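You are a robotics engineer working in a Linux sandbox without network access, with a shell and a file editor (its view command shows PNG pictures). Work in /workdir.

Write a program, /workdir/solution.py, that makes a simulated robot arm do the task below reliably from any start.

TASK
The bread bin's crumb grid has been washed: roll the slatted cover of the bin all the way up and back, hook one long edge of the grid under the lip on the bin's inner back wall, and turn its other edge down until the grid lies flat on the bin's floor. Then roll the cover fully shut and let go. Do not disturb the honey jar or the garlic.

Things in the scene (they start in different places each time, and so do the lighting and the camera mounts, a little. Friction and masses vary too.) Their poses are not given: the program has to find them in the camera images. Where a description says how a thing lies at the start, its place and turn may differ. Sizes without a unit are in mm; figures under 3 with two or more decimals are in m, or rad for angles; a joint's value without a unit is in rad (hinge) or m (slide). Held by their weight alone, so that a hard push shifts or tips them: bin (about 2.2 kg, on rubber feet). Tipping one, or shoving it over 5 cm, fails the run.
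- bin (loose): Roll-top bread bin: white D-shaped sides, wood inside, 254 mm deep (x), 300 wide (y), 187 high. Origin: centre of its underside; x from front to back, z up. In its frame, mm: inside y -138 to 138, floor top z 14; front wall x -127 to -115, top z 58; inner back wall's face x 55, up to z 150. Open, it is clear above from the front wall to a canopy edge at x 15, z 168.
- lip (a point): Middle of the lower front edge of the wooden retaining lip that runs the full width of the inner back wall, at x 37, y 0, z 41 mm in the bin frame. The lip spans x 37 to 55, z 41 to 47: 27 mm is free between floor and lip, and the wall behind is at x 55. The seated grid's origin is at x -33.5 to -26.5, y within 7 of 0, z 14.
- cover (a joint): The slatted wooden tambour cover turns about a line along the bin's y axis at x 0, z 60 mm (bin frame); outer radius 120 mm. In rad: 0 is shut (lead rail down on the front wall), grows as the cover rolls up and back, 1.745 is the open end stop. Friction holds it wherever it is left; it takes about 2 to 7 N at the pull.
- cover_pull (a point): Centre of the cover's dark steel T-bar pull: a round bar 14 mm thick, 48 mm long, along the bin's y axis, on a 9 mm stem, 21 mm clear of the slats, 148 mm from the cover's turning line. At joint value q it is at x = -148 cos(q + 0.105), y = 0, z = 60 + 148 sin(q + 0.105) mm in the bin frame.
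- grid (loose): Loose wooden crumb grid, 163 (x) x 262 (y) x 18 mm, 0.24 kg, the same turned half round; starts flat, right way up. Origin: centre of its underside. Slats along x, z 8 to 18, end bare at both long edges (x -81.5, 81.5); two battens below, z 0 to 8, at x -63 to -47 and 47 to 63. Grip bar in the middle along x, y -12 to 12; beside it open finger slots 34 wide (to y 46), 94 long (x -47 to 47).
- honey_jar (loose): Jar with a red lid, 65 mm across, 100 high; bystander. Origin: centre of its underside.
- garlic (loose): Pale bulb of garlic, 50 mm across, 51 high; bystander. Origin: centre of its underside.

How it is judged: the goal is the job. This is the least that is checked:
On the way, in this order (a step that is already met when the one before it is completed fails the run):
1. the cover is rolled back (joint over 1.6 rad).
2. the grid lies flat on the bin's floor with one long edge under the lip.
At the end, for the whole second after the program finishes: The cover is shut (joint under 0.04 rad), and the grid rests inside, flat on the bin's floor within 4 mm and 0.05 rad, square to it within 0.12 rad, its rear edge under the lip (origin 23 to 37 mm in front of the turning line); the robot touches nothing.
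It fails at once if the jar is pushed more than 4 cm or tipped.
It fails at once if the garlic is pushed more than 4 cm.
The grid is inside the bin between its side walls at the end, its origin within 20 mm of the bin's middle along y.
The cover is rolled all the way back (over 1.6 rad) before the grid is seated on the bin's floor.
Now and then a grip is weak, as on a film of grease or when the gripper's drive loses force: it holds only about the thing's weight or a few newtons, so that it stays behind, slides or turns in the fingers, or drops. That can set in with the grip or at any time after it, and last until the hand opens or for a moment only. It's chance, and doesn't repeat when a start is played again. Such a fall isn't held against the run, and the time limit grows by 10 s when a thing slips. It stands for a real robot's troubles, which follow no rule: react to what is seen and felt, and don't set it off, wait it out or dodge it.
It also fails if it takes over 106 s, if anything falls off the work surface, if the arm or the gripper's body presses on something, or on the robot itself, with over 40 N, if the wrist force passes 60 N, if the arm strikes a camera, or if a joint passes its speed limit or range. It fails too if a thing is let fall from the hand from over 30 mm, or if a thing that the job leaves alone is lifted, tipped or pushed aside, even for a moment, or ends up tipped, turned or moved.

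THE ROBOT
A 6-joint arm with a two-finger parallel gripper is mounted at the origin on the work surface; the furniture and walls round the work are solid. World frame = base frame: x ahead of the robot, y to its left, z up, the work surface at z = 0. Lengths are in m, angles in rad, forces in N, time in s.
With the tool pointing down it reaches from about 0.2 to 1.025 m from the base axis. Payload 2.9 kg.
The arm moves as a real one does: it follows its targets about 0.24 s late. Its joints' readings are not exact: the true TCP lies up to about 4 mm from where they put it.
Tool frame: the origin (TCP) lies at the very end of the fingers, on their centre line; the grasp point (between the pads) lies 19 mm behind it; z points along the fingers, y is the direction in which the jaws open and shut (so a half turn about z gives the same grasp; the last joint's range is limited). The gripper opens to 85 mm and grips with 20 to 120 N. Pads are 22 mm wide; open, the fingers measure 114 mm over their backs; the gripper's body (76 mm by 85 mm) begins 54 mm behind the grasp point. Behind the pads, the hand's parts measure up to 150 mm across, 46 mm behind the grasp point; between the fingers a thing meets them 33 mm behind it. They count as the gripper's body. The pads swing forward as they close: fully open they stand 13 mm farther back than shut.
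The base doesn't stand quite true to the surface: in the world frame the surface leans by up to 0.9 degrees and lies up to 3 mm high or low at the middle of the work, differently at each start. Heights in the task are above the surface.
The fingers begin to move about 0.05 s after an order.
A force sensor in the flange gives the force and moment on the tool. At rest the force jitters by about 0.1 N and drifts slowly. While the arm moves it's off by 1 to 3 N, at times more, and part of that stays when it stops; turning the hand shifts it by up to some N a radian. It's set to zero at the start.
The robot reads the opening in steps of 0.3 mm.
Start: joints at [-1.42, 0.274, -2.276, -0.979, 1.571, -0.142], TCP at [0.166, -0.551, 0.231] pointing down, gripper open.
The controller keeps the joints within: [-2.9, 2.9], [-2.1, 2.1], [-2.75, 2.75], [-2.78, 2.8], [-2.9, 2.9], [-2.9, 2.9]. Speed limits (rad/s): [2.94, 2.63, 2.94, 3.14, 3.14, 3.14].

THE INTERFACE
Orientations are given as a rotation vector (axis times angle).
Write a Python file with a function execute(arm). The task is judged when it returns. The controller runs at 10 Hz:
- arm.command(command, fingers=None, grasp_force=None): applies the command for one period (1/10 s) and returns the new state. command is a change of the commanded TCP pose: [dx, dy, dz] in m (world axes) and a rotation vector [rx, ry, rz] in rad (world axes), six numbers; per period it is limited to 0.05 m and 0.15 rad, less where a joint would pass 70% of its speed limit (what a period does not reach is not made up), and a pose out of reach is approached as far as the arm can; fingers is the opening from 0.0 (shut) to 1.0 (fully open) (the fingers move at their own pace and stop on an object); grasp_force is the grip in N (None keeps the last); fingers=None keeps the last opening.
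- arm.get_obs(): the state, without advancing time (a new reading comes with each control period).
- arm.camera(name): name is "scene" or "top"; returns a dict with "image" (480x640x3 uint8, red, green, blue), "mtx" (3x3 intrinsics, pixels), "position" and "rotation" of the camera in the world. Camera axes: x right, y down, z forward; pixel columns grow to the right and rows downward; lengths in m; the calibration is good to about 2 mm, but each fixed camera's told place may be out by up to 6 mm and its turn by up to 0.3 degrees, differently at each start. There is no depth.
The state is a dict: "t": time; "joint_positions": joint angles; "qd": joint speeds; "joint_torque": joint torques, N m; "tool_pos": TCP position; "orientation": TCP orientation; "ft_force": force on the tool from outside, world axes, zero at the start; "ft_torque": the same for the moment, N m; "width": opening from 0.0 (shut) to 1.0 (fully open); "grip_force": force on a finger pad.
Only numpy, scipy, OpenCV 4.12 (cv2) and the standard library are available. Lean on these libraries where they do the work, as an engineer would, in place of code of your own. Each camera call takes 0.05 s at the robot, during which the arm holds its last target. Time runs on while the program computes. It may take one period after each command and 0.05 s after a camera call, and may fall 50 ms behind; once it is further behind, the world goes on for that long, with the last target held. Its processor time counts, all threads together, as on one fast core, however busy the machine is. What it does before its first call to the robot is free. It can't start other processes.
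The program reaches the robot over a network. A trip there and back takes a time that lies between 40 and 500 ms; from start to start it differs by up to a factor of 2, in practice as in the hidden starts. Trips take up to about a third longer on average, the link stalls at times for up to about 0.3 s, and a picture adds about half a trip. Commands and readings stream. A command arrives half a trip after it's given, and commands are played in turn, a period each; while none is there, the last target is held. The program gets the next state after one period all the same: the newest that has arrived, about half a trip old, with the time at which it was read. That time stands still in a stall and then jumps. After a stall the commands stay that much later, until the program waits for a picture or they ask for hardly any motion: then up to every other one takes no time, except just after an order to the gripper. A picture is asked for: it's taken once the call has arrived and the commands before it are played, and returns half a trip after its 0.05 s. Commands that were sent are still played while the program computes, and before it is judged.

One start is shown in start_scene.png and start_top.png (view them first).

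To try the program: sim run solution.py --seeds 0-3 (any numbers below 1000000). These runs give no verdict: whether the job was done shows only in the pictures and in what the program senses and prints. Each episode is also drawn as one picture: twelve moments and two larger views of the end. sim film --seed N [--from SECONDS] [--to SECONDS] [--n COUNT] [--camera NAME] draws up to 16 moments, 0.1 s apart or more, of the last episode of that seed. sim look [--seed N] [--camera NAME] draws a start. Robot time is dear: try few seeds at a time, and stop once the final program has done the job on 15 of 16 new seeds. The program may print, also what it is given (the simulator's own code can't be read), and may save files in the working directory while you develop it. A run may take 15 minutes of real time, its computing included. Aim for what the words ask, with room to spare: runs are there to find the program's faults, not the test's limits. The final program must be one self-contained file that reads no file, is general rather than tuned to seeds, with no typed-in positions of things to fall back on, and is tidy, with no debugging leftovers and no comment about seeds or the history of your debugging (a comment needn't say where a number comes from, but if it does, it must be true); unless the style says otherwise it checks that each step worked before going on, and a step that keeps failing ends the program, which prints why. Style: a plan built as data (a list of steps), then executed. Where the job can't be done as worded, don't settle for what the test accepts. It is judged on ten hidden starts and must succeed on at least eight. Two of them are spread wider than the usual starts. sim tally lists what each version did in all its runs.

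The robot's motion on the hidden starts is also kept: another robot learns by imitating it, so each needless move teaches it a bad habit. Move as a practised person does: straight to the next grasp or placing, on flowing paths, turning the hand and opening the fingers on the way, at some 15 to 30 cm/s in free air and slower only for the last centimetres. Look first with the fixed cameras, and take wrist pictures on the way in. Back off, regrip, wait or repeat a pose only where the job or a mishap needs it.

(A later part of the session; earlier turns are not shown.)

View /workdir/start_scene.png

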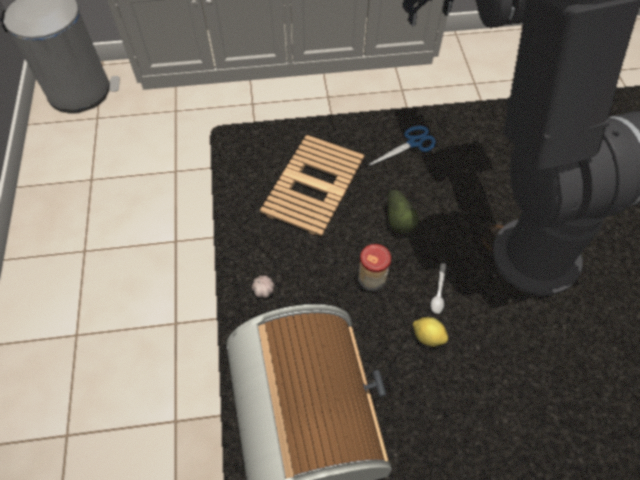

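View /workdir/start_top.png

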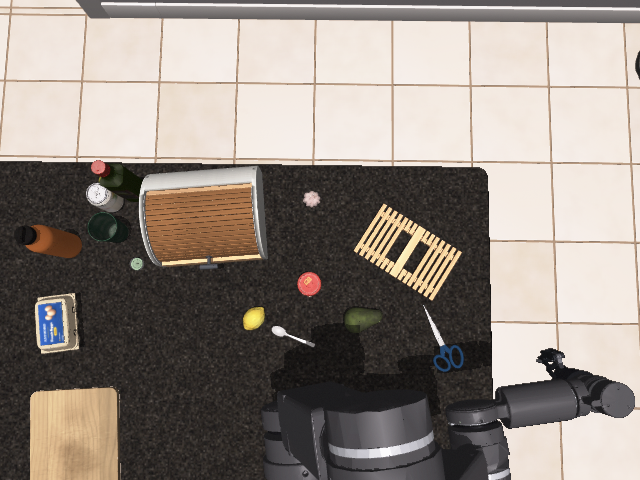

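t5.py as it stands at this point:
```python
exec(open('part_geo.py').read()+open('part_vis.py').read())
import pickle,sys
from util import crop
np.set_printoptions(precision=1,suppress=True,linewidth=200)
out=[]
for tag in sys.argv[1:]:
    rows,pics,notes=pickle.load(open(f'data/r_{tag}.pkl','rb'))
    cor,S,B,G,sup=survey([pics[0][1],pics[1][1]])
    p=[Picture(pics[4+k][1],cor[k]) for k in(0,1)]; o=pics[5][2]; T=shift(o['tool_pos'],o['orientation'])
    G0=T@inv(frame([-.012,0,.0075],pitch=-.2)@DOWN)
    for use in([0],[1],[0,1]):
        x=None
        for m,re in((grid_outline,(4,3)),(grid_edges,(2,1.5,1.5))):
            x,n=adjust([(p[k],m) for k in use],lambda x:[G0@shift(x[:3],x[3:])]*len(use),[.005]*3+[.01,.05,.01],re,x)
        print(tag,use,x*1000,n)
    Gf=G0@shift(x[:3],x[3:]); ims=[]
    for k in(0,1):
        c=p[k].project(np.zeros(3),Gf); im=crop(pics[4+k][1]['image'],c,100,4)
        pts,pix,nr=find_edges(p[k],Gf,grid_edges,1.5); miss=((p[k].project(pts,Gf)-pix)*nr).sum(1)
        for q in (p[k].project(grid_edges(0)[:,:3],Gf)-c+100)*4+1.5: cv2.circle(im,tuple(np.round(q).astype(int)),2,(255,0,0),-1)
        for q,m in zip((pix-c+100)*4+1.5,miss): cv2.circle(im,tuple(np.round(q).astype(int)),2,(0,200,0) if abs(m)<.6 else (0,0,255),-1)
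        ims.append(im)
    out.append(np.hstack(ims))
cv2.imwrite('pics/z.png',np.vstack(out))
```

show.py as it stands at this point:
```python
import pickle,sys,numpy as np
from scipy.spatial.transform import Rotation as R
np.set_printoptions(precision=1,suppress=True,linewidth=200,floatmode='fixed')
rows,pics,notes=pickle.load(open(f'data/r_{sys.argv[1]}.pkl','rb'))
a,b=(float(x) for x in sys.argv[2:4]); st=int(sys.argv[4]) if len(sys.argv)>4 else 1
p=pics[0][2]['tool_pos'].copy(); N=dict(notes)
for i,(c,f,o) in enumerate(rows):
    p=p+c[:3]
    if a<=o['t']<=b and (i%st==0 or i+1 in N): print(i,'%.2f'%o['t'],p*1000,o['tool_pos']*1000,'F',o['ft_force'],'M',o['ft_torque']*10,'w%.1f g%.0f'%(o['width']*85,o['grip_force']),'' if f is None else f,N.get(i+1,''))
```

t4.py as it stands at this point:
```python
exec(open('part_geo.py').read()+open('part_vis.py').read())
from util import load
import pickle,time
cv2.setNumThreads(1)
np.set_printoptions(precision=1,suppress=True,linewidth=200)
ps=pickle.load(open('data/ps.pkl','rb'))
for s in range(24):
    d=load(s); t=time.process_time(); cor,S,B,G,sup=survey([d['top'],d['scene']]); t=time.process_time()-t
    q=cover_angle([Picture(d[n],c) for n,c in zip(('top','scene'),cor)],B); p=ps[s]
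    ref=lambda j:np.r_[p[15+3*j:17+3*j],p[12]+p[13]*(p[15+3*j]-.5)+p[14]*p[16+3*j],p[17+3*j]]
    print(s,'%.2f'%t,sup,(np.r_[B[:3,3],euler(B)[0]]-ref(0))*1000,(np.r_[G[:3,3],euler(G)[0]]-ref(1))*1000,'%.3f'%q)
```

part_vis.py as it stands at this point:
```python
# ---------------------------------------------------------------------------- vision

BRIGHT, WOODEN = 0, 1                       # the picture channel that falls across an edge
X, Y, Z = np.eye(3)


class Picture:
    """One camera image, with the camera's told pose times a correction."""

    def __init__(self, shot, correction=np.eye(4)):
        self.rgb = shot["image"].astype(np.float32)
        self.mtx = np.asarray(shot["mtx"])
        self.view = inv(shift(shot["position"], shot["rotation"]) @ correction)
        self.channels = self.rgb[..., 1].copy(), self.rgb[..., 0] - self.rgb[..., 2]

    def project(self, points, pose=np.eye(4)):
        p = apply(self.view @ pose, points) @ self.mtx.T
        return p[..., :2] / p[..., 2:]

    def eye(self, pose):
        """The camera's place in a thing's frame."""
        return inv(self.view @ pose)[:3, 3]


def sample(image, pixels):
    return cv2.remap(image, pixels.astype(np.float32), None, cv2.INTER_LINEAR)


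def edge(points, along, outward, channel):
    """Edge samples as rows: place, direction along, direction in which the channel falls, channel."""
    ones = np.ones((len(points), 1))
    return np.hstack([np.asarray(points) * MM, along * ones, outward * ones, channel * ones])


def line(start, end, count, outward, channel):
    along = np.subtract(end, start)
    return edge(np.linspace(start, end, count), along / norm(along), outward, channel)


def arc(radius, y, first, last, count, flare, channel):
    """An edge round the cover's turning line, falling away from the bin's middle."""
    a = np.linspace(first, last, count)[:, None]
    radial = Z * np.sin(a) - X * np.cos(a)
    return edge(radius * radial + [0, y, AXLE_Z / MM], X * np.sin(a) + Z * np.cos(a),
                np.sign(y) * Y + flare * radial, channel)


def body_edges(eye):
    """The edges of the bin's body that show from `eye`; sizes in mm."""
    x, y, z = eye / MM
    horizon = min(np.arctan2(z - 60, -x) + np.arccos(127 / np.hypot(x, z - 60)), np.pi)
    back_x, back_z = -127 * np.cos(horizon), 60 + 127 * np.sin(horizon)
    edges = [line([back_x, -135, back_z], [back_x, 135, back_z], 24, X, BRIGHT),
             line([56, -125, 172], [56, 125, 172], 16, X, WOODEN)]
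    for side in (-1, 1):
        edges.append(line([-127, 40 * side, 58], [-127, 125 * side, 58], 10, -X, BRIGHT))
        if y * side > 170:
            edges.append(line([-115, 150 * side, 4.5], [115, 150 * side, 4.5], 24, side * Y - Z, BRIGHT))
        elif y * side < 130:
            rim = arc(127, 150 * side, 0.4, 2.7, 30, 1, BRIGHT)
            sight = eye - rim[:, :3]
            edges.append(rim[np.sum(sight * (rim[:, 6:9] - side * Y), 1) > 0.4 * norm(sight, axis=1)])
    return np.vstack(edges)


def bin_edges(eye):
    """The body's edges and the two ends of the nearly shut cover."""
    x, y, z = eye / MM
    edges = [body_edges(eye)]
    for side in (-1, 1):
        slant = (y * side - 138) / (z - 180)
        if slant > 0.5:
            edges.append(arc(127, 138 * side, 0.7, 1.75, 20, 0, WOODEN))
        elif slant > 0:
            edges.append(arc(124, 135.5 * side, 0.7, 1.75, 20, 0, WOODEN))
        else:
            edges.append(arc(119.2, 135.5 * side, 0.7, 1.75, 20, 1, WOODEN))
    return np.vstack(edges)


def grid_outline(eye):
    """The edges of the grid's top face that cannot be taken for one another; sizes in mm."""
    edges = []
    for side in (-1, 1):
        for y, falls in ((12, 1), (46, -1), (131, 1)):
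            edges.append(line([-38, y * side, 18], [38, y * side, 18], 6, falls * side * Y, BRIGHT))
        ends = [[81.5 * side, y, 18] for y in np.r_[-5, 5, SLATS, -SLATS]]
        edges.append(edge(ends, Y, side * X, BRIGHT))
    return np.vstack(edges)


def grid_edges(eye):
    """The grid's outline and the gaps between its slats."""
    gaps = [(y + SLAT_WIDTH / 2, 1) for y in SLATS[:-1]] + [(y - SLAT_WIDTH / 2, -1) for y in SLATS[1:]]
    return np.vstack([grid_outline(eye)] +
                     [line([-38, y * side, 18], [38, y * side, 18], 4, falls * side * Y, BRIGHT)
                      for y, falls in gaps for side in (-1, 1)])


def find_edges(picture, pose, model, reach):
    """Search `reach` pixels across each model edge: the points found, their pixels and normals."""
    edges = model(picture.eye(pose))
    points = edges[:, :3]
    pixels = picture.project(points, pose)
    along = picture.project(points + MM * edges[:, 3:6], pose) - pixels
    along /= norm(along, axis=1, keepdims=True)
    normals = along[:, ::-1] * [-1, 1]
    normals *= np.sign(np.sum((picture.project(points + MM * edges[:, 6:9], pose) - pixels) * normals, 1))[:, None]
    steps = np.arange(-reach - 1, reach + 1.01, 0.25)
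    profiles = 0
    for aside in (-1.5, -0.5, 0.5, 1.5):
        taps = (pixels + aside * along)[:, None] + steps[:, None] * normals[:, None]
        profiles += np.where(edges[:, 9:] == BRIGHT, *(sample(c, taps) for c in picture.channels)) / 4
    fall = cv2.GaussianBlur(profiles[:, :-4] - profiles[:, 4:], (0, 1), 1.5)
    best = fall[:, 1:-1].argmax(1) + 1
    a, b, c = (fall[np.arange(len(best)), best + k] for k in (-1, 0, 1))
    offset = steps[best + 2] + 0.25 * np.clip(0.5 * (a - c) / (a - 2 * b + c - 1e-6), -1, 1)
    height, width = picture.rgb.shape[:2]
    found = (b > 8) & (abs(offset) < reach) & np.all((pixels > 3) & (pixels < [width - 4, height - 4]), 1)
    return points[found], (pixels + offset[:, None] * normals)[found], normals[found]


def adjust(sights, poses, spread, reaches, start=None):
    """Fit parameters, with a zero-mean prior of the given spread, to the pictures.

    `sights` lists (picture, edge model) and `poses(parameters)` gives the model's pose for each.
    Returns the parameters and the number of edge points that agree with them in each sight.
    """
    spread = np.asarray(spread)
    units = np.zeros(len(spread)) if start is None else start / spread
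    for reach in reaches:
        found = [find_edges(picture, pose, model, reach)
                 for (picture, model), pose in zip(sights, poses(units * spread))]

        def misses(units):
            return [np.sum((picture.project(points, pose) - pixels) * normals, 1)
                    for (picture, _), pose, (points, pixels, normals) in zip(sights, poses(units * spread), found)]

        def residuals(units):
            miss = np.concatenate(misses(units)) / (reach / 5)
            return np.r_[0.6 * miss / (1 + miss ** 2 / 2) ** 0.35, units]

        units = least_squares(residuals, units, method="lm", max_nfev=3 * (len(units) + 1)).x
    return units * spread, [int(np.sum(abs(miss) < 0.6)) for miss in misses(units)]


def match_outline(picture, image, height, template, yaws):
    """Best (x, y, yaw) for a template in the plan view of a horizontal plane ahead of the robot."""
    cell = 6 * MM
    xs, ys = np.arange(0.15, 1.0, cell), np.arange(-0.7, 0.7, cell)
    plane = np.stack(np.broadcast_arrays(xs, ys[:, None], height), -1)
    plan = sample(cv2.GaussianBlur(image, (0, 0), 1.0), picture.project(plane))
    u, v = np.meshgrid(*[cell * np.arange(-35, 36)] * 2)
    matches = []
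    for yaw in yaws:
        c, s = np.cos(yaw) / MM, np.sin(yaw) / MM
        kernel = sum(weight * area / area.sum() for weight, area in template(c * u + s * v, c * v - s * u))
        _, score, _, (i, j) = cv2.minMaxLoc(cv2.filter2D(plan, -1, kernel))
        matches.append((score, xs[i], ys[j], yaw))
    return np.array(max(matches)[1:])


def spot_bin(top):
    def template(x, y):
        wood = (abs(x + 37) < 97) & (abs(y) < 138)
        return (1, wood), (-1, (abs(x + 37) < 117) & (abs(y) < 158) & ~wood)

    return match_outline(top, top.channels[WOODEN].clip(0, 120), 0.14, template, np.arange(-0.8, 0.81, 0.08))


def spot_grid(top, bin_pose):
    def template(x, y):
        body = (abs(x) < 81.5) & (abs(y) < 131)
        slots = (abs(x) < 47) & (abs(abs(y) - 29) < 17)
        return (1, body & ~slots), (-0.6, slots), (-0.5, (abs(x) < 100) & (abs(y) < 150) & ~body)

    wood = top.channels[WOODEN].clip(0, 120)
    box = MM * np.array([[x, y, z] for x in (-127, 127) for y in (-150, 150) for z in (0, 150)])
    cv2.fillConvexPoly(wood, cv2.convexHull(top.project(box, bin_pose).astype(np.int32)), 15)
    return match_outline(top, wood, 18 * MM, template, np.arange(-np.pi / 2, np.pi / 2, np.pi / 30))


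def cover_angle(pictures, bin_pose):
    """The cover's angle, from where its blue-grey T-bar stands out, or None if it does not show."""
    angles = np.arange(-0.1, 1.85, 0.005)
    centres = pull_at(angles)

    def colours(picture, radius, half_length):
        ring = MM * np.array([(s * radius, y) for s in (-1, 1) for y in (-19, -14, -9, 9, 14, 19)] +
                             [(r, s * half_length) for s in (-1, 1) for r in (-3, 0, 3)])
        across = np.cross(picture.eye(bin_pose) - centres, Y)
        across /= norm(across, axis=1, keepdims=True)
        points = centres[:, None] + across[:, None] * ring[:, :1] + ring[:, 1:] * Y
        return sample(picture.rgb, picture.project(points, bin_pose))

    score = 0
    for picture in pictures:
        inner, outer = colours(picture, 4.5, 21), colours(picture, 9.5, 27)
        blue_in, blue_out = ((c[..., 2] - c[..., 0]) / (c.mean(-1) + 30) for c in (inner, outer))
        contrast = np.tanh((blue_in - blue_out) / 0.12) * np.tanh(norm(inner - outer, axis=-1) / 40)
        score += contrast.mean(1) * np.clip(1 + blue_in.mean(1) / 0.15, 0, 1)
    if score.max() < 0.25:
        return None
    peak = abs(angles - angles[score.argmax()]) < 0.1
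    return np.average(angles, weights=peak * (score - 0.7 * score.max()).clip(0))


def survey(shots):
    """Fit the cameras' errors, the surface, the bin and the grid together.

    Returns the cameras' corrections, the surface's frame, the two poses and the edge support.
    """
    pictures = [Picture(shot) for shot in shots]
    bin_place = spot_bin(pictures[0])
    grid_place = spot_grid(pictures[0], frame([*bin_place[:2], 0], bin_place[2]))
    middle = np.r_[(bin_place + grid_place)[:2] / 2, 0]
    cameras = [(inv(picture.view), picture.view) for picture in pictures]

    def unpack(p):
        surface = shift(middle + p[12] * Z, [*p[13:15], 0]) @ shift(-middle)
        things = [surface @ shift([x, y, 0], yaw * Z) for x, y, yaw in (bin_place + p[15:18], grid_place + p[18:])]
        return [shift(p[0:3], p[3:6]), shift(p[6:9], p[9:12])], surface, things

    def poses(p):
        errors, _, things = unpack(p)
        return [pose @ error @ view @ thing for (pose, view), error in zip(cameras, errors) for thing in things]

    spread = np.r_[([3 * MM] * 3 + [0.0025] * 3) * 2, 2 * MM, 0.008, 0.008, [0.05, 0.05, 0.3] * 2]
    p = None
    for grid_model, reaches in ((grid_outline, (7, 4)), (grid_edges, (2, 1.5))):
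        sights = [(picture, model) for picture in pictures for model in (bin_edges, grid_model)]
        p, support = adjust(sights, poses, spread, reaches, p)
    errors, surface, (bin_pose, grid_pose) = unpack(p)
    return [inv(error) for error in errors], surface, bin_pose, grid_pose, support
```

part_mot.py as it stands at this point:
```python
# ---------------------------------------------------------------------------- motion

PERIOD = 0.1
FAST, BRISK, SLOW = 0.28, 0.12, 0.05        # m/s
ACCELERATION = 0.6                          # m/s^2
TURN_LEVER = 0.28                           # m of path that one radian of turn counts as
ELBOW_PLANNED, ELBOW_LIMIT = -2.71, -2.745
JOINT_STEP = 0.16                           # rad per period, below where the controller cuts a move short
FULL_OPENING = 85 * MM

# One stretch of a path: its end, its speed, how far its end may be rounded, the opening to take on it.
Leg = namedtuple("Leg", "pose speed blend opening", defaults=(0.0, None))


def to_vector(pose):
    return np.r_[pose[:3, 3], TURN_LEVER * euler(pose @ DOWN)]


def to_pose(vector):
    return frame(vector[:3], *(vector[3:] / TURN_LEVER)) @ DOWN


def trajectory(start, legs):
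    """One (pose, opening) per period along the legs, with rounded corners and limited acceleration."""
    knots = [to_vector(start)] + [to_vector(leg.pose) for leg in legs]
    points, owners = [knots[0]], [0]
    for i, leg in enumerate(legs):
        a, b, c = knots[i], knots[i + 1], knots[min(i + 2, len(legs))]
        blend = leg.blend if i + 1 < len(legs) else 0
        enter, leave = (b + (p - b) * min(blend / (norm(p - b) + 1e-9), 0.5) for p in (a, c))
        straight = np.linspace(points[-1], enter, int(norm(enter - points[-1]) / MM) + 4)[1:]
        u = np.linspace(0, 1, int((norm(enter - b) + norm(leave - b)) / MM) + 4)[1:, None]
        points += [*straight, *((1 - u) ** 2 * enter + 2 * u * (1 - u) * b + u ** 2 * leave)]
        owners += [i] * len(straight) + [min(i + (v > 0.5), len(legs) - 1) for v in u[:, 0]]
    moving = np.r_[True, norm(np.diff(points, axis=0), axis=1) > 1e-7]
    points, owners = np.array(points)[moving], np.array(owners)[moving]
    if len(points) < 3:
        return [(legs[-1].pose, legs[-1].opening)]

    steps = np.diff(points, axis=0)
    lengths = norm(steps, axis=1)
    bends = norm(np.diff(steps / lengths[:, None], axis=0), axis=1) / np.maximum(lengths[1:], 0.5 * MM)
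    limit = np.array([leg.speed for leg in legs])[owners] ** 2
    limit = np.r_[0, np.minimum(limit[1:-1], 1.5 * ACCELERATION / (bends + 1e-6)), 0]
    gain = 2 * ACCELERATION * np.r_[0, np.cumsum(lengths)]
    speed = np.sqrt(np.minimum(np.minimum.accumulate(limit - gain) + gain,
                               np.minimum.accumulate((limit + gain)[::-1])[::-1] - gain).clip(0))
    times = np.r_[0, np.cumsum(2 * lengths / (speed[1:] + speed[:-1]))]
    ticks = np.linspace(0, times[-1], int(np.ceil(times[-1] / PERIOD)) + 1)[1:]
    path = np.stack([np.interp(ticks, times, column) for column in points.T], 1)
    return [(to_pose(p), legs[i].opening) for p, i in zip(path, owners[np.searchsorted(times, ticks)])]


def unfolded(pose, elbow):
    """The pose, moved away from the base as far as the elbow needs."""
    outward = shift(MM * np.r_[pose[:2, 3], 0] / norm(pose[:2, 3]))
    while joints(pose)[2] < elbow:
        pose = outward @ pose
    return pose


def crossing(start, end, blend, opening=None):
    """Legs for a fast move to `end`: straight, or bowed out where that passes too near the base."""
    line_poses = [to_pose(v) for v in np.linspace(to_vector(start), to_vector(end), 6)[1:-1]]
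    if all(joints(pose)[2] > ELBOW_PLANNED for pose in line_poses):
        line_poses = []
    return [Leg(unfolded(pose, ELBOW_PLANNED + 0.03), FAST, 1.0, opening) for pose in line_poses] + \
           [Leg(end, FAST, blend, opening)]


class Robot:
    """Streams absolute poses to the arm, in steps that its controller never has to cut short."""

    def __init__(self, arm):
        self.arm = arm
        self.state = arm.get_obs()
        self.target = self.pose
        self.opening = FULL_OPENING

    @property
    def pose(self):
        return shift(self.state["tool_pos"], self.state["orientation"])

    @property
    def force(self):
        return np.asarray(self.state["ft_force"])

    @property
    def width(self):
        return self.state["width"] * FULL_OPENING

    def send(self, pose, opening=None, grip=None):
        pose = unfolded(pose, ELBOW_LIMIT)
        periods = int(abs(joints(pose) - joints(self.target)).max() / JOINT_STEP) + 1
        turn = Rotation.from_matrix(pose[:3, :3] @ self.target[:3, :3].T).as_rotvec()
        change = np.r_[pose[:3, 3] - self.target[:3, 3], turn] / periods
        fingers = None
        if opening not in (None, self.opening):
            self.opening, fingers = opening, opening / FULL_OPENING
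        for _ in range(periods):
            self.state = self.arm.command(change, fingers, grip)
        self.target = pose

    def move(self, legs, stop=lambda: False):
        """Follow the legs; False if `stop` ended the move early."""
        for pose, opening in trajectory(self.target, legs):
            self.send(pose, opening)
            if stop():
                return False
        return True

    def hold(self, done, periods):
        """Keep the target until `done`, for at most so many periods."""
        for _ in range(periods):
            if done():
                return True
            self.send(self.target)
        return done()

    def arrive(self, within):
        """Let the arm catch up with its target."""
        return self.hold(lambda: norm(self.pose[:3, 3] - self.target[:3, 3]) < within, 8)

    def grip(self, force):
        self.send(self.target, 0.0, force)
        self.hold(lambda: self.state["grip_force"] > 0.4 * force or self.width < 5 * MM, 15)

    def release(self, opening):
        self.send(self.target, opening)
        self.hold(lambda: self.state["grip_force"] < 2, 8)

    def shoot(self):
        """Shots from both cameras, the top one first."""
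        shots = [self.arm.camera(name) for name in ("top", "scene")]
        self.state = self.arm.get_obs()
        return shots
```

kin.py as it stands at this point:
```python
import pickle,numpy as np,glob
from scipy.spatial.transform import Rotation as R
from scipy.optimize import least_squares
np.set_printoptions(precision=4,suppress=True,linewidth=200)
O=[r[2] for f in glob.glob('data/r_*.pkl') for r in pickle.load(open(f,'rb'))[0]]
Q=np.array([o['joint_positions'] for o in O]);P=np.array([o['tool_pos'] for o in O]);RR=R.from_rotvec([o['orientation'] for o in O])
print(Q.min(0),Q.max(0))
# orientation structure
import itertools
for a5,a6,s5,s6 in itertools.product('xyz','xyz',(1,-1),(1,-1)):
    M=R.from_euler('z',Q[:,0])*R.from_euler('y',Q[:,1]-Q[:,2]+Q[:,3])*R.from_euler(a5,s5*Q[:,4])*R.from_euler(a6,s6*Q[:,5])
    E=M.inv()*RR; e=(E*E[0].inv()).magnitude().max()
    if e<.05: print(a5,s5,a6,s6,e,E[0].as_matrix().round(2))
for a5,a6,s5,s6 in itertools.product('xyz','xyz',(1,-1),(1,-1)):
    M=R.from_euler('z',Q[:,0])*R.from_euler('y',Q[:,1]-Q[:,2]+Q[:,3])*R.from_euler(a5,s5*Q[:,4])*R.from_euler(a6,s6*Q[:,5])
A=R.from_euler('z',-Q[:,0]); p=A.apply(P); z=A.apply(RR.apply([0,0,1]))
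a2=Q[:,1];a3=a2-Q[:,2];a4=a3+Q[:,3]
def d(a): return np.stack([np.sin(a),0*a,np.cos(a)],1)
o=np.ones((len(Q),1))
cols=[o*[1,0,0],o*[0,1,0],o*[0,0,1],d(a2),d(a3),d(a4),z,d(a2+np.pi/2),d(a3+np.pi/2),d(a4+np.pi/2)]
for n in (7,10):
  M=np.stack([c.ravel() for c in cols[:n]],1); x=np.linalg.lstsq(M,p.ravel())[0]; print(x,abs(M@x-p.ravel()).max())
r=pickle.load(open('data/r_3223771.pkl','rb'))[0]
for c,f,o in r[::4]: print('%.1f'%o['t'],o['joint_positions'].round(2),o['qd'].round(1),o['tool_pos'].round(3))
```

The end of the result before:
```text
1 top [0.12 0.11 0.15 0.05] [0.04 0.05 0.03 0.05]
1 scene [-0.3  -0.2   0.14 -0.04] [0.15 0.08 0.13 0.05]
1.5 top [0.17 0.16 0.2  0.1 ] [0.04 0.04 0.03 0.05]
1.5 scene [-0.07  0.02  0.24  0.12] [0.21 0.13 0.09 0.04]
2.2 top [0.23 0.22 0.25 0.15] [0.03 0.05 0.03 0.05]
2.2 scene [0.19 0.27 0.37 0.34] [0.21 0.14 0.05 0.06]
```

```bash
cd /workdir; python3 - <<'E'
s=open('part_vis.py').read()
s=s.replace("self.channels = self.rgb[..., 1].copy(), self","self.channels = 255 * (self.rgb[..., 1] / 255) ** GAMMA, self")
s=s.replace("X, Y, Z = np.eye(3)\n","GAMMA, EDGE_BIAS = 1.8, 0.18                # with this gamma, bright things look so many pixels too small\n")
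s=s.replace("    found = (b > 8) & (abs(offset) < reach)","    offset += EDGE_BIAS * (edges[:, 9] == BRIGHT)\n    found = (b > 6) & (abs(offset) < reach)")
s=s.replace("""[line([-38, y * side, 18], [38, y * side, 18], 4, falls * side * Y, BRIGHT)
""","""[edge([[x, y * side, 18] for x in (-73, -36, 0, 36, 73)], X, falls * side * Y, BRIGHT)
""")
open('part_vis.py','w').write(s)
s=open('part_geo.py').read()
s=s.replace("DOWN =","X, Y, Z = np.eye(3)\nDOWN =")
s+='''def tool_pose(q):
    """The TCP pose for joint angles."""
    pitches = np.cumsum([q[1], -q[2], q[3]])
    links = np.array([UPPER_ARM, FOREARM, WRIST_LINK])
    wrist = shift([links @ np.sin(pitches), SIDE_OFFSET, SHOULDER_Z + links @ np.cos(pitches)],
                  (pitches[2] - np.pi / 2) * Y)
    hand = shift([0, 0, 0], (q[4] - np.pi / 2) * X) @ shift([0, 0, 0], -q[5] * Z) @ DOWN
    return shift([0, 0, 0], q[0] * Z) @ wrist @ hand @ shift(TOOL_LENGTH * Z)


'''
open('part_geo.py','w').write(s)
s=open('part_mot.py').read()
s=s.replace("FULL_OPENING =","""FRICTION = np.array([1.0, 5.5, 4.2, 2.4, 2.5, 2.5]) * 1e-3   # rad that each joint's servo trails by
TRIM_RATE, TRIM_BELOW = 0.3, 0.03           # a servo trims off this share a period, below this step in rad
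FULL_OPENING =""")
a=s.index("    def send("); b=s.index("    def move(")
s=s[:a]+'''    def send(self, pose, opening=None, grip=None):
        """Command one pose, leading each joint that turns back by the friction it has to break."""
        self.target = unfolded(pose, ELBOW_LIMIT)
        step = joints(self.target) - self.angles
        fingers = None
        if opening not in (None, self.opening):
            self.opening, fingers = opening, opening / FULL_OPENING
        self.drag = np.where(abs(step) > 1e-4, FRICTION * np.sign(step), self.drag)
        periods = int(abs(step).max() / JOINT_STEP) + 1
        for _ in range(periods):
            self.angles += step / periods
            lead = self.drag - self.trim
            self.trim += TRIM_RATE * lead / (1 + (abs(step).max() / TRIM_BELOW) ** 10)
            sent = tool_pose(self.angles + lead)
            turn = Rotation.from_matrix(sent[:3, :3] @ self.sent[:3, :3].T).as_rotvec()
            self.state = self.arm.command(np.r_[sent[:3, 3] - self.sent[:3, 3], turn], fingers, grip)
            self.sent = sent

'''+s[b:]
s=s.replace("""        self.target = self.pose
""","""        self.target = self.sent = self.pose
        self.angles = joints(self.target)
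        self.drag, self.trim = np.zeros(6), np.zeros(6)
""").replace("-2.71, -2.745","-2.71, -2.738").replace("""        self.state = self.arm.get_obs()
        return shots""","""        self.state = self.arm.get_obs()
        self.trim = self.drag.copy()
        return shots""")
open('part_mot.py','w').write(s)
E
python3 - <<'E'
exec(open('part_geo.py').read())
q=np.array([.3,.6,-2.3,-1.5,1.3,.7]); print(joints(tool_pose(q))-q)
import pickle
rows,pics,notes=pickle.load(open('data/r_3223771.pkl','rb'))
exec(open('part_vis.py').read())
cor,S,B,G,sup=survey([pics[0][1],pics[1][1]])
p=[Picture(pics[-2+k][1],cor[k]) for k in(0,1)]
x,n=adjust([(k,body_edges) for k in p],lambda x:[B@shift([x[0],x[1],0],x[2]*Z)]*2,[.02,.02,.05],(7,4,2,1.5));print(x,n);B=B@shift([x[0],x[1],0],x[2]*Z)
A=np.arange(1.65,2.0,.002); P=np.stack(np.broadcast_arrays(-.12*np.cos(A)[:,None],np.linspace(-.1,.1,40)[None],.06+.12*np.sin(A)[:,None]),-1)
for k in p:
    v=sample(k.rgb,k.project(P,B)).mean(1)[:,1]; g=v[14:]-v[:-14]; print(A[7+g.argmax()],g.max())
E
OMP_NUM_THREADS=1 python3 t4.py | head -12; python3 t5.py 3223771 3392015
cat > exp4.py <<'E'
def execute(arm):
    r=Robot(arm); shots=r.shoot(); cor,S,B,G,sup=survey(shots)
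    look=lambda:[Picture(s,c) for s,c in zip(r.shoot(),cor)]
    q0=cover_angle([Picture(s,c) for s,c in zip(shots,cor)],B)
    def note(s): arm.notes.append((len(arm.rows),s)); print(s,round(r.state['t'],1),np.round(r.force,1),round(r.width*1000,1),r.state['grip_force'])
    sg=np.sign(B[1,3])
    for roll in np.arange(0,.5,.02):
        hand=lambda q:B@frame(pull_at(q),roll=-sg*roll)@DOWN@shift([0,0,.013])
        if min(joints(hand(q))[2] for q in np.linspace(0,1,6))>ELBOW_PLANNED: break
    print('q0',q0,'roll',roll,B[:3,3],euler(B))
    def binfit(p):
        x,n=adjust([(k,body_edges) for k in p],lambda x:[B@shift([x[0],x[1],0],x[2]*Z)]*2,[.02,.02,.05],(7,4,2,1.5)); print('bin moved',np.round(x*1000,1),n,'q',cover_angle(p,B@shift([x[0],x[1],0],x[2]*Z))); return B@shift([x[0],x[1],0],x[2]*Z)
    A=hand(q0); A[2,3]=.24
    r.move(crossing(r.target,unfolded(A,ELBOW_PLANNED),.1,.070)+[Leg(raised(hand(q0),.02),.2,.01),Leg(hand(q0),.06)])
    r.arrive(.003); note('at pull'); r.grip(20); note('gripped')
    r.move([Leg(hand(q),.08,.02) for q in np.linspace(q0,1.67,16)[1:]]+[Leg(hand(1.76),.015)]); r.hold(lambda:0,4); note('stop')
    for w in (.040,.044,.046,.047): r.send(r.target,w); r.hold(lambda:0,5); note('w%g'%w)
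    r.release(.07); note('released')
    r.move([Leg(raised(r.target,.05),.2,.02),Leg(shift([0,-sg*.2,.06])@r.target,.2)]); r.arrive(.003); B=binfit(look())
E
cat part_geo.py part_vis.py part_mot.py exp4.py logw.py > run_exp.py; sim run run_exp.py --seeds 0-1;  python3 show.py 3392015 4 10 | cut -c1-110;python3 show.py 3223771 5.7 10.5| cut -c1-110
```

```text
[-5.55111512e-17  1.11022302e-16  0.00000000e+00  0.00000000e+00
  0.00000000e+00 -2.22044605e-16]
[-0.01222393 -0.00060666 -0.00378499] [100, 69]
1.814 40.626724
1.816 29.453339
0 0.28 [151, 140, 124, 140] [ 0.2 -0.1 -0.8  0.1] [-0.  -0.2 -0.8 -0.4] 0.368
1 0.39 [128, 140, 104, 116] [-0.  -0.7  0.   0.1] [ 0.4  0.  -1.   0. ] 0.031
2 0.32 [150, 140, 147, 129] [ 0.1 -0.5 -1.  -0.1] [ 0.1 -0.3 -0.8 -0.5] 0.266
3 0.29 [129, 140, 129, 140] [ 0.2 -0.5 -0.6 -0.3] [ 0.4 -0.3 -1.  -0.4] 0.045
4 0.31 [151, 140, 149, 140] [-0.5 -0.3 -0.4 -0.1] [ 0.2 -0.1 -0.1  0.1] 0.224
5 0.29 [147, 140, 136, 140] [ 0.1 -0.4 -0.1  0.3] [ 0.3  0.1 -0.4 -0.3] 0.391
6 0.32 [151, 140, 149, 140] [-0.3 -0.5 -0.1 -0.1] [-0.3 -0.1  0.1 -0.5] 0.057
7 0.31 [119, 140, 123, 133] [ 0.2 -0.1 -0.8 -0.2] [ 0.3  0.2 -1.   0.4] 0.194
8 0.45 [148, 140, 120, 139] [-0.2 -0.3 -0.7  0.9] [-0.3 -0.4 -0.6 -1.1] 0.189
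9 0.33 [137, 140, 118, 140] [-0.1 -0.7 -0.6 -0.1] [-0.1 -0.3 -1.1  0.4] 0.193
10 0.28 [150, 140, 125, 140] [ 0.1 -0.3 -0.6  0.4] [-0.2 -0.1 -0.3 -1. ] 0.377
11 0.37 [149, 140, 144, 122] [-0.2 -0.7 -1.3  0.2] [ 0.7 -0.7 -0.4  1.4] 0.261
3223771 [0] [  2.7  -1.4   5.5   9.9 -27.8 -12.1] [92]
3223771 [1] [  3.   -0.6  -0.5  11.4 -28.9 -16.7] [97]
3223771 [0, 1] [  3.2   0.    0.8  18.  -35.7 -15.4] [94, 98]
3392015 [0] [ 0.5  4.9 -3.5 -1.8 44.9 23.3] [85]
3392015 [1] [-1.3  3.2 -6.6  8.2 22.2 26.7] [93]
3392015 [0, 1] [-0.1  5.  -4.5  8.9 21.6 29.6] [82, 91]
seed 0: ran (16.42 s, 0.24 s of it while the program computed)
  peaks (forces smoothed over 0.04 s; joint_speed as a share of its limit): {'wrist_N': 24.48, 'joint_speed': 0.31}
  printed:
    q0 0.36792207759414647 roll 0.0 [0.46001225 0.29042216 0.00435289] [-0.19716305  0.00560595  0.00990226]
    at pull 5.7 [-9.4 -3.5  0.2] 70.1 0.0
    gripped 6.1 [-9.  -4.7  2.4] 47.2 24.88198220729828
    stop 10.0 [-11.2  -2.    5.7] 47.2 24.93921160697937
    w0.04 10.6 [-11.5  -1.9   5.4] 47.2 24.92358148097992
    w0.044 11.2 [-11.5  -1.8   5.5] 47.2 24.92223232984543
    w0.046 11.8 [-11.4  -1.6   5.4] 47.2 24.922640025615692
    w0.047 12.4 [-11.2  -1.7   5.4] 47.2 24.922521114349365
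    released 12.6 [-10.   -3.8   0. ] 49.6 0.0
    bin moved [ 0.7  0.3 -2.8] [83, 84] q 1.7416536716584718
    TAG 3223771
seed 1: ran (15.86 s, 0.23 s of it while the program computed)
  peaks (forces smoothed over 0.04 s; joint_speed as a share of its limit): {'wrist_N': 34.16, 'joint_speed': 0.27}
  printed:
    q0 0.030651820546702 roll 0.0 [ 0.53400429 -0.30547386 -0.00340627] [0.17955065 0.01416541 0.00545246]
    at pull 4.3 [ 1.9  8.9 -0.3] 70.1 0.0
    gripped 4.7 [0.5 9.6 1.6] 47.0 25.59180647134781
    stop 9.2 [1.1 8.1 7.3] 47.0 21.978129744529724
    w0.04 9.8 [0.8 8.2 7.1] 47.0 21.95856660604477
    w0.044 10.4 [0.9 8.3 7. ] 47.0 21.95858359336853
    w0.046 11.0 [1.  8.1 7.3] 47.0 21.958602368831635
    w0.047 11.6 [4.  6.4 8.4] 47.0 19.202401041984558
    released 11.9 [1.5 8.5 0.1] 61.4 0.0
    bin moved [  2.6   2.2 -10.2] [94, 39] q 1.677622121010702
    TAG 3392015
seed 0 drawn, picture: /workdir/pics/film_31_0.png
seed 1 drawn, picture: /workdir/pics/film_31_1.png
2 run
33 4.08 [ 390.9 -332.2   65.2] [ 391.2 -332.0   75.2] F [ 1.8  9.2 -0.2] M [ 0.4 -0.3  1.6] w70.1 g0  
34 4.17 [ 390.9 -332.1   65.3] [ 390.3 -331.1   69.2] F [ 1.9  8.9 -0.1] M [ 0.6 -0.1  1.5] w70.1 g0  
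35 4.28 [ 390.8 -332.0   65.4] [ 390.4 -331.2   66.5] F [ 1.9  8.9 -0.3] M [ 0.5 -0.2  1.5] w70.1 g0  at pull
36 4.38 [ 390.8 -332.0   65.5] [ 391.1 -332.0   66.4] F [1.7 9.0 0.1] M [ 0.5 -0.2  1.6] w70.1 g0 0.0 
37 4.47 [ 390.8 -331.9   65.6] [ 391.3 -332.3   66.7] F [ 1.6  8.8 -0.1] M [ 0.4 -0.1  1.5] w69.6 g0  
38 4.58 [ 390.8 -331.9   65.6] [ 391.4 -332.4   66.7] F [ 1.8  8.8 -0.1] M [ 0.5 -0.1  1.6] w55.7 g0  
39 4.67 [ 390.8 -331.9   65.6] [ 391.3 -332.9   66.9] F [0.5 9.6 1.6] M [ 2.5  1.3 -0.0] w47.0 g26  gripped
40 4.78 [ 392.4 -333.0   73.0] [ 391.2 -332.9   66.7] F [1.8 7.9 2.2] M [-1.9 -1.0  0.1] w47.0 g26  
41 4.88 [ 393.6 -332.4   79.1] [ 391.2 -332.9   66.6] F [2.8 6.5 2.2] M [-4.7 -2.7  0.1] w47.0 g26  
42 4.97 [ 395.4 -331.9   86.3] [ 391.2 -332.9   66.6] F [2.8 6.3 2.1] M [-4.7 -2.9  0.2] w47.0 g26  
43 5.08 [ 397.6 -331.4   93.6] [ 390.7 -332.3   66.7] F [ 7.6  5.0 -5.5] M [-11.2 -12.9  -1.5] w47.0 g25  
44 5.17 [ 400.3 -330.8  100.8] [ 390.4 -331.7   70.1] F [ 6.1  6.0 -5.5] M [-11.6  -8.9  -2.2] w47.0 g25  
45 5.28 [ 403.3 -330.2  107.9] [ 391.4 -331.4   76.6] F [-0.5  4.3 -6.3] M [-9.7  6.0  1.5] w47.0 g25  
46 5.38 [ 406.8 -329.6  114.8] [ 393.5 -331.1   84.6] F [-4.8  9.5 -5.9] M [ 1.6 13.7  0.8] w47.0 g25  
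47 5.47 [ 410.6 -328.9  121.6] [ 396.3 -330.8   92.8] F [-5.2  9.7 -4.7] M [ 2.0 14.6  1.1] w47.0 g25  
48 5.58 [ 414.8 -328.1  128.1] [ 399.1 -330.4  100.1] F [-6.4  8.8 -3.8] M [ 0.1 17.7  0.7] w47.0 g25  
49 5.67 [ 419.3 -327.3  134.4] [ 402.3 -329.9  107.0] F [-6.0  8.6 -3.8] M [-0.9 15.8  1.1] w47.0 g25  
50 5.78 [ 424.2 -326.4  140.5] [ 405.9 -329.3  113.9] F [-6.4  9.0 -3.0] M [-0.4 16.6  1.3] w47.0 g25  
51 5.88 [ 430.2 -324.6  146.2] [ 409.8 -328.7  120.6] F [-5.7  8.7 -2.8] M [-0.7 15.2  0.9] w47.0 g25  
52 5.97 [ 435.6 -323.8  151.7] [ 414.1 -328.0  127.1] F [-8.2  8.2 -1.6] M [-0.9 18.1  1.3] w47.0 g25  
53 6.08 [ 441.3 -322.8  156.8] [ 418.7 -327.3  133.4] F [-8.3  7.6  0.5] M [-1.2 20.8  1.0] w47.0 g25  
54 6.17 [ 447.2 -321.8  161.7] [ 423.7 -326.4  139.3] F [-7.2  8.6 -0.3] M [-0.7 17.7  0.7] w47.0 g25  
55 6.28 [ 453.4 -320.8  166.2] [ 429.0 -325.6  145.1] F [-9.9  8.4  2.4] M [-0.6 23.2  1.5] w47.0 g25  
56 6.38 [ 459.9 -319.7  170.4] [ 434.6 -324.7  150.5] F [-10.2   8.7   2.9] M [-0.7 23.0  0.5] w47.0 g25  
57 6.47 [ 466.6 -318.5  174.2] [ 440.5 -323.8  155.6] F [-10.0   8.5   4.7] M [-0.3 25.2  0.7] w47.0 g25  
58 6.58 [ 473.6 -317.3  177.7] [ 446.7 -322.8  160.5] F [-11.5   9.5   7.1] M [ 0.6 26.2  0.7] w47.0 g25  
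59 6.67 [ 480.7 -316.1  180.8] [ 453.1 -321.8  165.0] F [-13.2   9.6  10.1] M [ 2.8 29.7  1.7] w47.0 g25  
60 6.78 [ 488.0 -314.8  183.6] [ 459.8 -320.7  169.2] F [-14.7  11.2  13.0] M [ 5.3 32.0  1.7] w47.0 g25  
61 6.88 [ 494.3 -312.5  179.5] [ 466.8 -319.6  173.1] F [-14.2  13.2  16.3] M [ 8.7 32.5  0.7] w47.0 g24  
62 6.97 [ 502.2 -311.5  183.3] [ 473.9 -318.4  176.7] F [-14.8  15.2  18.2] M [12.2 33.0  1.2] w47.0 g24  
63 7.08 [ 510.2 -310.3  186.1] [ 481.3 -317.2  179.6] F [-19.2  17.5  29.4] M [17.8 41.6  1.1] w47.0 g24  
64 7.17 [ 518.1 -309.0  188.2] [ 488.8 -315.9  182.3] F [-16.3  19.3  26.2] M [20.3 35.8  0.7] w47.0 g23  
65 7.28 [ 526.0 -307.7  189.5] [ 496.4 -314.4  185.1] F [-5.4 12.0  5.1] M [ 6.6 14.6 -0.1] w47.0 g21  
66 7.38 [ 533.8 -306.4  190.2] [ 503.7 -312.9  187.8] F [  1.1   6.0 -12.3] M [-4.6  0.1  1.4] w47.0 g23  
67 7.47 [ 541.7 -305.0  190.4] [ 511.9 -311.6  189.8] F [-2.4  8.4  0.5] M [-0.3  8.7  1.8] w47.0 g23  
68 7.58 [ 549.6 -303.6  190.0] [ 520.9 -310.1  191.3] F [-4.4 12.9  9.3] M [ 8.5 13.0  1.0] w47.0 g24  
69 7.67 [ 557.3 -302.2  189.2] [ 529.2 -308.7  192.2] F [-2.7 10.6  6.6] M [ 5.1 10.4  0.7] w47.0 g23  
70 7.78 [ 564.4 -301.0  188.0] [ 537.0 -307.3  192.7] F [-2.2  9.2  5.1] M [1.4 8.9 1.1] w47.0 g23  
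71 7.88 [ 566.9 -300.5  187.6] [ 544.8 -305.9  192.7] F [-1.4 10.0  5.9] M [2.2 7.6 1.3] w47.0 g23  
72 7.97 [ 568.4 -300.3  187.3] [ 552.6 -304.6  192.4] F [-1.0 10.8  7.9] M [4.0 7.7 1.3] w47.0 g23  
73 8.07 [ 569.8 -300.0  187.0] [ 559.8 -303.4  191.6] F [-1.3 12.0  8.4] M [5.3 6.8 1.1] w47.0 g22  
74 8.18 [ 571.2 -299.8  186.7] [ 564.8 -302.5  190.9] F [0.1 9.0 7.3] M [0.0 5.3 1.0] w47.0 g22  
75 8.28 [ 572.7 -299.5  186.3] [ 567.7 -302.0  190.4] F [-0.3  8.8  7.6] M [-0.1  4.8  1.3] w47.0 g22  
76 8.38 [ 574.1 -299.2  185.9] [ 569.6 -301.6  190.1] F [0.0 7.8 7.0] M [-1.2  4.5  1.5] w47.0 g22  
77 8.47 [ 575.5 -299.0  185.5] [ 571.2 -301.4  189.8] F [0.2 8.1 6.3] M [-1.4  4.5  1.5] w47.0 g22  
78 8.57 [ 576.9 -298.7  185.2] [ 572.7 -301.1  189.5] F [0.2 8.0 6.1] M [-1.2  4.3  1.4] w47.0 g22  
79 8.68 [ 578.3 -298.5  184.8] [ 574.2 -300.9  189.1] F [0.1 8.3 6.6] M [-0.2  4.3  1.6] w47.0 g22  
80 8.78 [ 579.0 -298.3  184.6] [ 575.7 -300.6  188.8] F [0.5 8.5 6.8] M [-0.5  4.0  1.4] w47.0 g22  
81 8.88 [ 579.0 -298.3  184.6] [ 577.1 -300.3  188.5] F [0.5 8.0 7.1] M [-1.0  3.6  1.4] w47.0 g22  
82 8.97 [ 579.0 -298.3  184.6] [ 578.5 -300.1  188.1] F [0.3 8.6 7.1] M [-0.0  3.8  1.4] w47.0 g22  
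83 9.07 [ 579.0 -298.3  184.6] [ 579.5 -299.9  187.8] F [0.8 8.3 7.2] M [-0.2  3.3  1.3] w47.0 g22  
84 9.18 [ 579.0 -298.3  184.6] [ 580.0 -299.9  187.7] F [1.1 8.1 7.3] M [-0.3  3.3  1.3] w47.0 g22  stop
85 9.28 [ 579.0 -298.3  184.6] [ 580.2 -299.8  187.7] F [0.9 8.1 7.1] M [-0.7  3.4  1.5] w47.0 g22 0.470588235
86 9.38 [ 579.0 -298.3  184.6] [ 580.3 -299.8  187.7] F [0.8 7.7 7.2] M [-0.9  3.4  1.5] w47.0 g22  
87 9.47 [ 579.0 -298.3  184.6] [ 580.3 -299.8  187.6] F [0.9 8.1 7.2] M [-0.7  3.4  1.5] w47.0 g22  
88 9.57 [ 579.0 -298.3  184.6] [ 580.3 -299.8  187.6] F [0.9 8.1 7.2] M [-0.8  3.5  1.5] w47.0 g22  
89 9.68 [ 579.0 -298.3  184.6] [ 580.3 -299.8  187.7] F [1.0 8.3 7.0] M [-0.8  3.5  1.5] w47.0 g22  
90 9.78 [ 579.0 -298.3  184.6] [ 580.3 -299.8  187.6] F [0.8 8.2 7.1] M [-0.7  3.4  1.4] w47.0 g22  w0.04
91 9.88 [ 579.0 -298.3  184.6] [ 580.3 -299.8  187.6] F [0.9 8.3 7.1] M [-0.8  3.5  1.6] w47.0 g22 0.517647058
92 9.97 [ 579.0 -298.3  184.6] [ 580.3 -299.8  187.6] F [0.9 8.2 7.0] M [-0.7  3.4  1.5] w47.0 g22  
50 5.77 [330.9 314.9 119.0] [330.3 314.0 119.9] F [-9.5 -3.6 -0.1] M [-1.2  3.3  0.7] w70.1 g0 0.0 
51 5.86 [331.0 314.9 119.1] [330.5 314.2 119.9] F [-9.5 -3.3 -0.0] M [-1.1  3.1  0.8] w68.6 g0  
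52 5.97 [331.1 314.9 119.2] [330.6 314.2 119.9] F [-9.5 -3.6  0.2] M [-1.1  3.2  0.7] w53.4 g0  
53 6.06 [331.1 315.0 119.3] [330.5 314.5 119.9] F [-9.0 -4.7  2.4] M [-4.7  2.3  1.8] w47.2 g25  gripped
54 6.17 [338.2 317.3 127.5] [330.4 314.5 119.7] F [-10.2  -2.7   3.4] M [-0.9  3.8  1.9] w47.2 g25  
55 6.27 [340.2 315.7 132.3] [330.4 314.5 119.7] F [-10.4  -2.3   3.4] M [0.5 4.5 1.9] w47.2 g25  
56 6.37 [344.2 314.7 138.9] [330.4 314.5 119.7] F [-10.5  -2.1   3.4] M [0.6 4.5 2.0] w47.2 g25  
57 6.46 [348.6 313.7 145.2] [330.4 314.5 119.7] F [-13.1  -2.5  -4.0] M [3.4 7.8 2.0] w47.2 g24  
58 6.56 [353.3 312.6 151.3] [333.1 314.9 124.2] F [-16.0  -9.7  -4.8] M [-8.8 13.9 -1.3] w47.2 g24  
59 6.67 [358.3 311.4 157.1] [338.3 314.9 132.5] F [-9.9 -8.0 -7.5] M [-10.0   7.4  -0.0] w47.2 g24  
60 6.76 [363.5 310.2 162.6] [342.4 314.2 138.7] F [-10.2  -8.2  -7.6] M [-9.9  6.3  0.6] w47.2 g24  
61 6.87 [369.0 308.8 167.6] [347.3 313.2 145.3] F [-10.3  -7.3  -7.5] M [-8.2  6.6  0.5] w47.2 g24  
62 6.97 [374.6 307.5 172.3] [352.2 312.1 151.2] F [-10.6  -7.5  -7.9] M [-8.1  6.8  0.6] w47.2 g24  
63 7.06 [380.4 306.0 176.5] [356.8 311.1 156.3] F [-10.5  -6.8  -7.6] M [-7.1  6.7  0.8] w47.2 g24  
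64 7.16 [386.3 304.5 180.2] [362.2 310.0 161.7] F [-10.5  -5.1  -6.5] M [-4.7  7.5  0.6] w47.2 g24  
65 7.26 [392.4 303.0 183.5] [367.7 308.8 166.6] F [-12.1  -4.4  -6.2] M [-3.0  9.7  0.6] w47.2 g24  
66 7.37 [398.8 301.4 186.5] [374.0 307.4 171.6] F [-14.9  -2.8  -2.1] M [ 0.0 15.2  0.5] w47.2 g24  
67 7.46 [405.5 299.9 189.2] [380.4 306.1 176.1] F [-14.1  -2.9  -2.3] M [-1.1 13.4  0.7] w47.2 g24  
68 7.56 [412.3 298.3 191.6] [387.3 304.6 180.5] F [-13.7   0.7  -1.4] M [ 5.9 13.2  0.9] w47.2 g24  
69 7.67 [419.4 296.8 193.8] [394.9 302.9 184.7] F [-14.4   2.6  -0.5] M [ 9.7 13.6  1.0] w47.2 g24  
70 7.76 [425.4 294.7 190.0] [401.1 301.6 187.6] F [-15.0   3.5   3.2] M [11.0 14.9  0.4] w47.2 g24  
71 7.86 [433.2 293.3 193.1] [407.9 300.2 190.4] F [-15.6   2.8   6.5] M [11.0 16.9  1.1] w47.2 g25  
72 7.97 [440.9 291.9 195.4] [415.7 298.7 192.9] F [-22.6  -2.2  23.3] M [ 1.7 28.6  0.5] w47.2 g26  
73 8.06 [448.7 290.5 196.9] [422.5 297.4 194.8] F [-19.5  -1.7  18.3] M [ 2.0 23.4  1.2] w47.2 g26  
74 8.17 [456.4 289.0 197.9] [430.2 295.6 196.9] F [-12.7   4.8  -1.3] M [14.9 10.1  0.8] w47.2 g24  
75 8.27 [464.1 287.5 198.2] [436.8 293.6 198.6] F [-10.7  -0.1 -13.8] M [5.5 7.0 1.1] w47.2 g23  
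76 8.37 [471.8 286.0 198.0] [444.4 291.9 200.4] F [-11.9   0.1 -11.4] M [5.9 9.1 0.8] w47.2 g23  
77 8.47 [479.4 284.5 197.4] [452.7 290.3 200.6] F [-14.2  -2.1   3.5] M [ 1.4 13.1  0.3] w47.2 g24  
78 8.56 [486.9 283.1 196.3] [460.6 288.9 200.8] F [-15.0  -7.2   9.6] M [-7.8 15.5  0.7] w47.2 g25  
79 8.67 [490.9 282.3 195.5] [469.2 287.1 200.7] F [-13.5  -4.6   4.9] M [-2.0 12.4  1.0] w47.2 g25  
80 8.76 [492.3 282.0 195.3] [476.0 285.7 200.2] F [-12.2  -2.3   4.3] M [ 0.6 11.7  0.9] w47.2 g25  
81 8.86 [493.7 281.7 195.0] [483.1 284.3 199.3] F [-12.9  -4.4   6.8] M [-2.6 11.4  0.8] w47.2 g25  
82 8.96 [495.1 281.5 194.7] [488.6 283.2 198.4] F [-12.2  -4.5   7.0] M [-1.5 10.0  0.7] w47.2 g25  
83 9.07 [496.5 281.2 194.3] [492.0 282.5 197.8] F [-12.2  -2.7   6.0] M [1.3 9.6 0.4] w47.2 g25  
84 9.17 [497.9 280.9 194.0] [494.0 282.1 197.4] F [-11.8  -1.6   5.2] M [3.2 9.5 0.7] w47.2 g25  
85 9.26 [499.3 280.7 193.6] [495.4 281.8 197.0] F [-11.9  -1.6   5.8] M [3.1 9.6 0.5] w47.2 g25  
86 9.37 [500.7 280.4 193.3] [497.0 281.5 196.7] F [-11.1  -1.8   6.0] M [2.2 8.8 0.7] w47.2 g25  
87 9.47 [502.1 280.1 192.9] [498.4 281.2 196.3] F [-11.5  -2.2   6.0] M [2.3 9.0 0.7] w47.2 g25  
88 9.57 [502.8 280.0 192.7] [499.8 280.9 195.9] F [-11.4  -2.0   6.0] M [2.4 9.3 0.7] w47.2 g25  
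89 9.67 [502.8 280.0 192.7] [501.2 280.7 195.6] F [-11.5  -2.2   5.5] M [2.5 8.5 0.7] w47.2 g25  
90 9.77 [502.8 280.0 192.7] [502.5 280.4 195.2] F [-11.6  -1.9   5.5] M [2.4 8.6 0.4] w47.2 g25  
91 9.86 [502.8 280.0 192.7] [503.3 280.2 195.0] F [-11.5  -2.0   5.5] M [2.7 8.5 0.8] w47.2 g25  
92 9.96 [502.8 280.0 192.7] [503.8 280.1 194.8] F [-11.2  -2.0   5.7] M [2.5 8.3 0.5] w47.2 g25  stop
93 10.07 [502.8 280.0 192.7] [503.9 280.1 194.8] F [-11.3  -1.8   5.6] M [3.0 8.6 0.4] w47.2 g25 0.47058823529
94 10.16 [502.8 280.0 192.7] [504.0 280.1 194.8] F [-11.3  -1.6   5.5] M [3.0 8.7 0.3] w47.2 g25  
95 10.27 [502.8 280.0 192.7] [504.0 280.1 194.8] F [-11.4  -1.6   5.3] M [2.9 8.7 0.4] w47.2 g25  
96 10.37 [502.8 280.0 192.7] [504.0 280.1 194.8] F [-11.5  -1.7   5.5] M [3.0 8.8 0.4] w47.2 g25  
97 10.47 [502.8 280.0 192.7] [504.0 280.1 194.8] F [-11.2  -1.6   5.6] M [2.9 8.7 0.4] w47.2 g25
```

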